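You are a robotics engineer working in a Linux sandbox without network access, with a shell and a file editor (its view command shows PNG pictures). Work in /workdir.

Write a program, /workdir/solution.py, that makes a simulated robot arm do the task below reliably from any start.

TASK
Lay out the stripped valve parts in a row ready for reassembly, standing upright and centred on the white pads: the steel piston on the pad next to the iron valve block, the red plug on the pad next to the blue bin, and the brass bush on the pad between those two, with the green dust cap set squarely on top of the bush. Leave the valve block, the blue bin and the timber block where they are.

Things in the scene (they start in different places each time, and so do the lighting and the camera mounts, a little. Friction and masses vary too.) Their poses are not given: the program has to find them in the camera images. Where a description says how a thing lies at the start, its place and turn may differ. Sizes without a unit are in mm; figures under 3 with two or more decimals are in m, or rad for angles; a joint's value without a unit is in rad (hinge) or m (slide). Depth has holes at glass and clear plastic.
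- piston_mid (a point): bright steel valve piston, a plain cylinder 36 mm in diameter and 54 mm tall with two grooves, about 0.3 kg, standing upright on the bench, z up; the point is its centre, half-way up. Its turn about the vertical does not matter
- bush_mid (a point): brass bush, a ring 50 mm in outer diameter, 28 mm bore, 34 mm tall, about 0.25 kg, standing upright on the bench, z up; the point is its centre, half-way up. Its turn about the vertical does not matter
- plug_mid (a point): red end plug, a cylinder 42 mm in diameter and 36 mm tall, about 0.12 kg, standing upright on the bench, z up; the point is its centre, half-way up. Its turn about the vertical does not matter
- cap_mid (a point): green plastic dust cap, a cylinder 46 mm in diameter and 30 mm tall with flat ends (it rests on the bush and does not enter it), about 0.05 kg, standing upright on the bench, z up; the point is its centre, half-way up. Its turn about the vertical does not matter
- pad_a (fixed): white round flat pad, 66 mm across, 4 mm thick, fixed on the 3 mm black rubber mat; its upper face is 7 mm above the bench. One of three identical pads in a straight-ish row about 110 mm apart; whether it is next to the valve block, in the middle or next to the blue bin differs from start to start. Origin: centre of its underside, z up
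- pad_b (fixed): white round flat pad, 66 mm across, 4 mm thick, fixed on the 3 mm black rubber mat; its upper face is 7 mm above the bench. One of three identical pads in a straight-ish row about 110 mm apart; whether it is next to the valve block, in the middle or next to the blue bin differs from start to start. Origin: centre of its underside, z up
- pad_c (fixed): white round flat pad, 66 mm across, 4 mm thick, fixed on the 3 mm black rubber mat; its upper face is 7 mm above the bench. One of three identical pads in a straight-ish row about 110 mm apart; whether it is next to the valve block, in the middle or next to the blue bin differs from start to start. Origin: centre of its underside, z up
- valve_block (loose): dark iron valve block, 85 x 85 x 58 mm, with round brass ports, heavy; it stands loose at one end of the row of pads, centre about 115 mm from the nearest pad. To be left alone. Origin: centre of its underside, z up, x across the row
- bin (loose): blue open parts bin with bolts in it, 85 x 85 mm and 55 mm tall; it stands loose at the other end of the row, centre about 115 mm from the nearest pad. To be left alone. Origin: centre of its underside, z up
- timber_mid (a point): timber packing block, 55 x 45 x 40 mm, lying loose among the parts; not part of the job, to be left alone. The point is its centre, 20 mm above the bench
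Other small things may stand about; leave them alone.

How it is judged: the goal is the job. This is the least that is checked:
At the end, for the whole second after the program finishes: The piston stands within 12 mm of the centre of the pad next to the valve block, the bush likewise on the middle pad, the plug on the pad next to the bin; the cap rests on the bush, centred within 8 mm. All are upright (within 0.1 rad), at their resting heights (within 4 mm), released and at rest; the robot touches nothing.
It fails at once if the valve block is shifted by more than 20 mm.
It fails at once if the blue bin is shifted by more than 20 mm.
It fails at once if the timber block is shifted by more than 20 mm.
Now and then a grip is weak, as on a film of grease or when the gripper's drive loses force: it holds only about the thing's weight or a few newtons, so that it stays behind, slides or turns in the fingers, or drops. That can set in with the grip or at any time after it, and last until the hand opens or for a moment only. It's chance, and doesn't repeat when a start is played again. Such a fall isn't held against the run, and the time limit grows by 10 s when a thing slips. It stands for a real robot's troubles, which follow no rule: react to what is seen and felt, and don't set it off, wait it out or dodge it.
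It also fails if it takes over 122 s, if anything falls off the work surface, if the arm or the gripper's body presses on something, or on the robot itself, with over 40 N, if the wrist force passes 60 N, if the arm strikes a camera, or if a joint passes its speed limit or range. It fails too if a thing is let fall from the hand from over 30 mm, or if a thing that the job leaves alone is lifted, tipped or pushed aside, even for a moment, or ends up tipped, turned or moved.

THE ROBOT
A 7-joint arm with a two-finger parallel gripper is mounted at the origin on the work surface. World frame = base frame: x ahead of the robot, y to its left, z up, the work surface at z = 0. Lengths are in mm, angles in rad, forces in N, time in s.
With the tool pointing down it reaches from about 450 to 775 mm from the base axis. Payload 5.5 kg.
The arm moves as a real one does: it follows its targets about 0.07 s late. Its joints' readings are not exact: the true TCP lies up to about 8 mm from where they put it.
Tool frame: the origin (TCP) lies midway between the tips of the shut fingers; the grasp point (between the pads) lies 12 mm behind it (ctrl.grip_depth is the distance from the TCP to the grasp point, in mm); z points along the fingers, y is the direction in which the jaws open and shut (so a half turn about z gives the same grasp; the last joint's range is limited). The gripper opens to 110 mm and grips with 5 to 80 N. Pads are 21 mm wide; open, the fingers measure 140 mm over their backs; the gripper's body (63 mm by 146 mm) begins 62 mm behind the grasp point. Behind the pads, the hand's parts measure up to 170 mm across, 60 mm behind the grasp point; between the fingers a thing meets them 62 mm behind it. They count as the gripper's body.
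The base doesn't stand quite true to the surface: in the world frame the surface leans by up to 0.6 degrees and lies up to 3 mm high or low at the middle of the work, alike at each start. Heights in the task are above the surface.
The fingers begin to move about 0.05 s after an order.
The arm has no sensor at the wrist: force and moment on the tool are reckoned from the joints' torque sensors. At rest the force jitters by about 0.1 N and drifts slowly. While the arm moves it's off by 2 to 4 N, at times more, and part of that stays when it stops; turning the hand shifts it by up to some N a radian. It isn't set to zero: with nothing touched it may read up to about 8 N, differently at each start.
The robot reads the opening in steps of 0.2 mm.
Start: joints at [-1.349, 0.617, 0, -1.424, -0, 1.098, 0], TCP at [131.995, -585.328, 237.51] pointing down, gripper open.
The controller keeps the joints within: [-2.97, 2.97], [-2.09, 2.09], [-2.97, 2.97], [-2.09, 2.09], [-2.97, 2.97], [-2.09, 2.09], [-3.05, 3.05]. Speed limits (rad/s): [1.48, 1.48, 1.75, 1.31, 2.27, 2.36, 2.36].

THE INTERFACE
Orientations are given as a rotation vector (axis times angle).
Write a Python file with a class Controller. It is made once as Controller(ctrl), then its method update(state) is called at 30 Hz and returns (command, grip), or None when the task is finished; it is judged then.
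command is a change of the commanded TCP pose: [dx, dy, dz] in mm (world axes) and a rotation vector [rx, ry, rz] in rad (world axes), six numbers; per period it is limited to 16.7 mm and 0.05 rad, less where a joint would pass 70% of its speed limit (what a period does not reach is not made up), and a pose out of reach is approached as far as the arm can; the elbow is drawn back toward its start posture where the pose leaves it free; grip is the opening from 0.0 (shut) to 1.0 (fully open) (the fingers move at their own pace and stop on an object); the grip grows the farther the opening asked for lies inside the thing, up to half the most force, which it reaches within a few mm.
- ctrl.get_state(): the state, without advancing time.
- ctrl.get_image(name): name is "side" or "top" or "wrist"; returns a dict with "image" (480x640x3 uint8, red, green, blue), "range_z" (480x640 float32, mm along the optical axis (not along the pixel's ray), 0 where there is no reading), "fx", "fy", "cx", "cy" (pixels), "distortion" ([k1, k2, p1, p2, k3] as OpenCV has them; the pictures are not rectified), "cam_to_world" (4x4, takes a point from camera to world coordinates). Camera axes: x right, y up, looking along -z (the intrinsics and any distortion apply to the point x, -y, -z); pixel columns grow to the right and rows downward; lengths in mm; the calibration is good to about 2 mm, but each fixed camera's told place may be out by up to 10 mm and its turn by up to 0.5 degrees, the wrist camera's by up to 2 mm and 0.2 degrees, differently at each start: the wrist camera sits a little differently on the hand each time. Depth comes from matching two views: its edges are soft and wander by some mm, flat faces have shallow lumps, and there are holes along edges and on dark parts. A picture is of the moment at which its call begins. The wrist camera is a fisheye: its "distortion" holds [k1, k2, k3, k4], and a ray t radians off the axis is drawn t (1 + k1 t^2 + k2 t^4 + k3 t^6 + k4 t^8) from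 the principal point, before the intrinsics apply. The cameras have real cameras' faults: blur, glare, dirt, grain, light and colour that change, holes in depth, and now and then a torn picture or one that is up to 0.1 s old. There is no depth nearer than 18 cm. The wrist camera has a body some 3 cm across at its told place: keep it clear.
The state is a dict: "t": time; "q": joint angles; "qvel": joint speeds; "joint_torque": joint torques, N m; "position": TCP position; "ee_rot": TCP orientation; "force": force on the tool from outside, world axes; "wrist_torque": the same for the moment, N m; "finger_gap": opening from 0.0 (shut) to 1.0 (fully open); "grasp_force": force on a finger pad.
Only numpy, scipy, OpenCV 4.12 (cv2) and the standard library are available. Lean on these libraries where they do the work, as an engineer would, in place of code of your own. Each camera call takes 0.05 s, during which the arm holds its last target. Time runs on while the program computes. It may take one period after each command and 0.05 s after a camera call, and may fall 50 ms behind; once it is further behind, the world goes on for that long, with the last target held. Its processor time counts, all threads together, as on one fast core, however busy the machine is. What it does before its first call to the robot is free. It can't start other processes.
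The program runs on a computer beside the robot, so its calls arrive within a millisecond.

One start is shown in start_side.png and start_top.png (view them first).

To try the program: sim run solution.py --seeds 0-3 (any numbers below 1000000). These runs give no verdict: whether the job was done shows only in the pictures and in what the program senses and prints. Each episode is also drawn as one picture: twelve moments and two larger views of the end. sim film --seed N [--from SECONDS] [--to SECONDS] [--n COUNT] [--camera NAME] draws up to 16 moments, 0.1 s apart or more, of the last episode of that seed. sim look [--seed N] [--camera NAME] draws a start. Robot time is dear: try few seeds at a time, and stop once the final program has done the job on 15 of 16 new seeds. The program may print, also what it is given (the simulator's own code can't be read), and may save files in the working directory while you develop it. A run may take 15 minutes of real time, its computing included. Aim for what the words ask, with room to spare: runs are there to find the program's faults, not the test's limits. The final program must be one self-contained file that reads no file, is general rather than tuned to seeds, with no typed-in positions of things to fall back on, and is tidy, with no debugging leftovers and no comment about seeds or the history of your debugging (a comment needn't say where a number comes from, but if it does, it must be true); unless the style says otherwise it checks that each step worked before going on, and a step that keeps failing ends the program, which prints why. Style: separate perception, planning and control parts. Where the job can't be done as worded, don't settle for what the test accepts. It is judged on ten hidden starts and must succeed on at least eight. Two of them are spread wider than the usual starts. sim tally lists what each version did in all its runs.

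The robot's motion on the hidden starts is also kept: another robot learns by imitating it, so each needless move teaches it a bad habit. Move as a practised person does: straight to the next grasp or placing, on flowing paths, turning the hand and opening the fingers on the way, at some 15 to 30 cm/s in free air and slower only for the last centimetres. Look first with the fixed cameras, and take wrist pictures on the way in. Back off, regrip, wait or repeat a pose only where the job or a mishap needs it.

View /workdir/start_side.png

View /workdir/start_top.png

```bash
cd /workdir; ls -la; sim --help; sim run --help; sim look --help; sim film --help; nproc; python3 -c "import numpy,scipy,cv2;print(numpy.__version__,scipy.__version__,cv2.__version__)"; python3 -c "import matplotlib"
```

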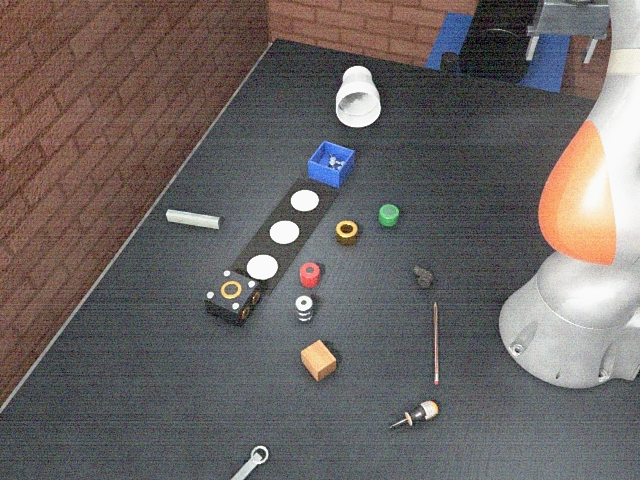

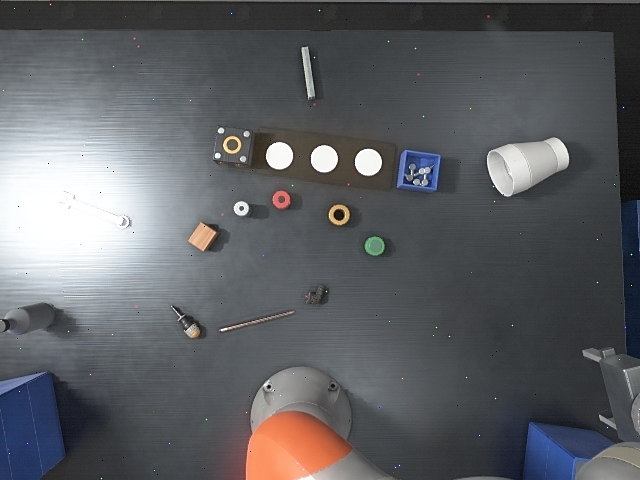

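```text
total 1028
drwxr-xr-x  3 agent agent   4096 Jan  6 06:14 .
drwxr-xr-x 23 root  root    4096 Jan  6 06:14 ..
drwxr-xr-x  2 agent agent   4096 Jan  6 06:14 pics
-rw-r--r--  1 agent agent 670458 Jan  1  1970 start_side.png
-rw-r--r--  1 agent agent 365160 Jan  1  1970 start_top.png
usage: sim [-h] {run,look,film,tally} ...

positional arguments:
  {run,look,film,tally}

options:
  -h, --help            show this help message and exit
usage: sim run [-h] [--seeds SEEDS] [--film] program

positional arguments:
  program

options:
  -h, --help     show this help message and exit
  --seeds SEEDS
  --film
usage: sim look [-h] [--seed SEED] [--camera CAMERA]

options:
  -h, --help       show this help message and exit
  --seed SEED
  --camera CAMERA
usage: sim film [-h] [--seed SEED] [--from START] [--to STOP] [--n N]
                [--camera CAMERA]

options:
  -h, --help       show this help message and exit
  --seed SEED
  --from START
  --to STOP
  --n N
  --camera CAMERA
4
2.3.5 1.16.1 4.12.0
Traceback (most recent call last):
  File "<string>", line 1, in <module>
    import matplotlib
ModuleNotFoundError: No module named 'matplotlib'
```

```bash
cd /workdir; for s in 1 2 3 4 5 6; do sim look --seed $s --camera top; done; sim look --seed 1 --camera wrist; ls pics; sim tally
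```

```bash
cd /workdir; mkdir -p data; cat > grab.py <<'E'
import numpy as np, pickle, os, time
class Controller:
    def __init__(s, ctrl):
        s.c=ctrl
        print([a for a in dir(ctrl) if not a.startswith('_')], ctrl.grip_depth)
    def update(s, st):
        d={'st':st}
        for n in ('top','side','wrist'):
            d[n]=[s.c.get_image(n) for _ in range(2)]
        print(st)
        for n in ('top','side','wrist'):
            print(n,{k:v for k,v in d[n][0].items() if k not in('image','range_z')})
        pickle.dump(d,open('data/g%d.pkl'%len(os.listdir('data')),'wb'))
        return None
E
sim run grab.py --seeds 0-0
```

```text
picture: /workdir/pics/look_1.png
picture: /workdir/pics/look_2.png
picture: /workdir/pics/look_3.png
picture: /workdir/pics/look_4.png
picture: /workdir/pics/look_5.png
picture: /workdir/pics/look_6.png
picture: /workdir/pics/look_7.png
look_1.png
look_2.png
look_3.png
look_4.png
look_5.png
look_6.png
look_7.png
no runs yet
```

```text
seed 0: ran (1.6 s)
  peaks (forces smoothed over 0.04 s; joint_speed as a share of its limit): {'wrist_N': 0.04, 'joint_speed': 0.0}
  printed:
    ['IKError', 'get_image', 'get_state', 'grip_depth'] 12.5
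    {'t': 0.0, 'q': array([-1.34902891e+00,  6.17284039e-01,  5.54077418e-05, -1.42438853e+00,
           -6.26210815e-08,  1.09822434e+00,  5.45062214e-05]), 'qvel': array([-7.48805372e-04, -2.90056806e-04, -5.65432774e-04, -9.13902698e-05,
            1.08254444e-04,  6.00638918e-04,  1.34466689e-04]), 'joint_torque': array([-1.37781744e+00, -6.17119289e+01, -1.56816511e+00,  2.58628005e+01,
           -1.25396547e+00, -2.35696482e-01, -2.26370831e-02]), 'position': array([ 132.01474624, -585.35263418,  237.52395241]), 'ee_rot': array([ 1.96115325e+00,  2.45255665e+00, -1.62344055e-03]), 'force': array([ 1.63555482,  1.31870586, -2.0924249 ]), 'wrist_torque': array([ 0.2176803 , -0.37998701, -0.06997853]), 'grasp_force': 0.0, 'finger_gap': 1.0005429864253395}
    top {'fx': 490.84, 'fy': 490.84, 'cx': 316.42, 'cy': 217.2, 'distortion': array([0., 0., 0., 0., 0.]), 'cam_to_world': array([[ 8.24416051e-03,  9.95751013e-01, -9.17167059e-02,
             3.92813401e+02],
           [-9.99965696e-01,  8.28284022e-03,  4.10921702e-05,
            -2.76738641e+01],
           [ 8.00592390e-04,  9.17132208e-02,  9.95785140e-01,
             1.19875965e+03],
           [ 0.00000000e+00,  0.00000000e+00,  0.00000000e+00,
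             1.00000000e+00]])}
    side {'fx': 600.5, 'fy': 600.5, 'cx': 332.1, 'cy': 243.9, 'distortion': array([0.0734, 0.    , 0.    , 0.    , 0.    ]), 'cam_to_world': array([[-9.41188018e-01,  2.59042491e-01, -2.16938018e-01,
             2.11927224e+02],
           [-3.37853819e-01, -7.29990228e-01,  5.94111996e-01,
             7.50454843e+02],
           [-4.46238180e-03,  6.32464429e-01,  7.74576551e-01,
             1.05511199e+03],
           [ 0.00000000e+00,  0.00000000e+00,  0.00000000e+00,
             1.00000000e+00]])}
    wrist {'fx': 419.3, 'fy': 419.0, 'cx': 319.5, 'cy': 239.5, 'distortion': array([-0.012,  0.   ,  0.   ,  0.   ]), 'cam_to_world': array([[-9.75463036e-01,  2.09294708e-01,  6.83197722e-02,
             1.52657275e+02],
           [-2.20162490e-01, -9.26478099e-01, -3.05232388e-01,
            -6.63069158e+02],
           [-5.86750899e-04, -3.12784363e-01,  9.49823983e-01,
             3.75440557e+02],
           [ 0.00000000e+00,  0.00000000e+00,  0.00000000e+00,
             1.00000000e+00]])}
1 run
```

```bash
cd /workdir; cat > mont.py <<'E'
import sys,cv2,numpy as np
def mont(ims,c):
    ims=list(ims)
    while len(ims)%c: ims.append(np.zeros_like(ims[0]))
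    return np.vstack([np.hstack(ims[i:i+c]) for i in range(0,len(ims),c)])
if __name__=='__main__':
    cv2.imwrite(sys.argv[1],mont([cv2.imread(f) for f in sys.argv[3:]],int(sys.argv[2])))
E
python3 mont.py m.png 3 pics/look_[1-6].png
python3 -c "
import pickle,cv2,numpy as np
from mont import mont
d=pickle.load(open('data/g0.pkl','rb'))
ims=[d[n][0]['image'][...,::-1] for n in ('top','side','wrist')]
for n in ('top','side','wrist'):
    c=d[n][0];z=c['range_z'];v,u=np.mgrid[:480,:640]
    P=np.stack([(u-c['cx'])/c['fx']*z,-(v-c['cy'])/c['fy']*z,-z],-1)@c['cam_to_world'][:3,:3].T+c['cam_to_world'][:3,3]
    im=cv2.applyColorMap(np.clip((P[...,2]+20)*3,0,255).astype('uint8'),cv2.COLORMAP_TURBO);im[z==0]=0;ims.append(im)
cv2.imwrite('m2.png',mont(ims,3))"
```

View /workdir/m.png

View /workdir/m2.png

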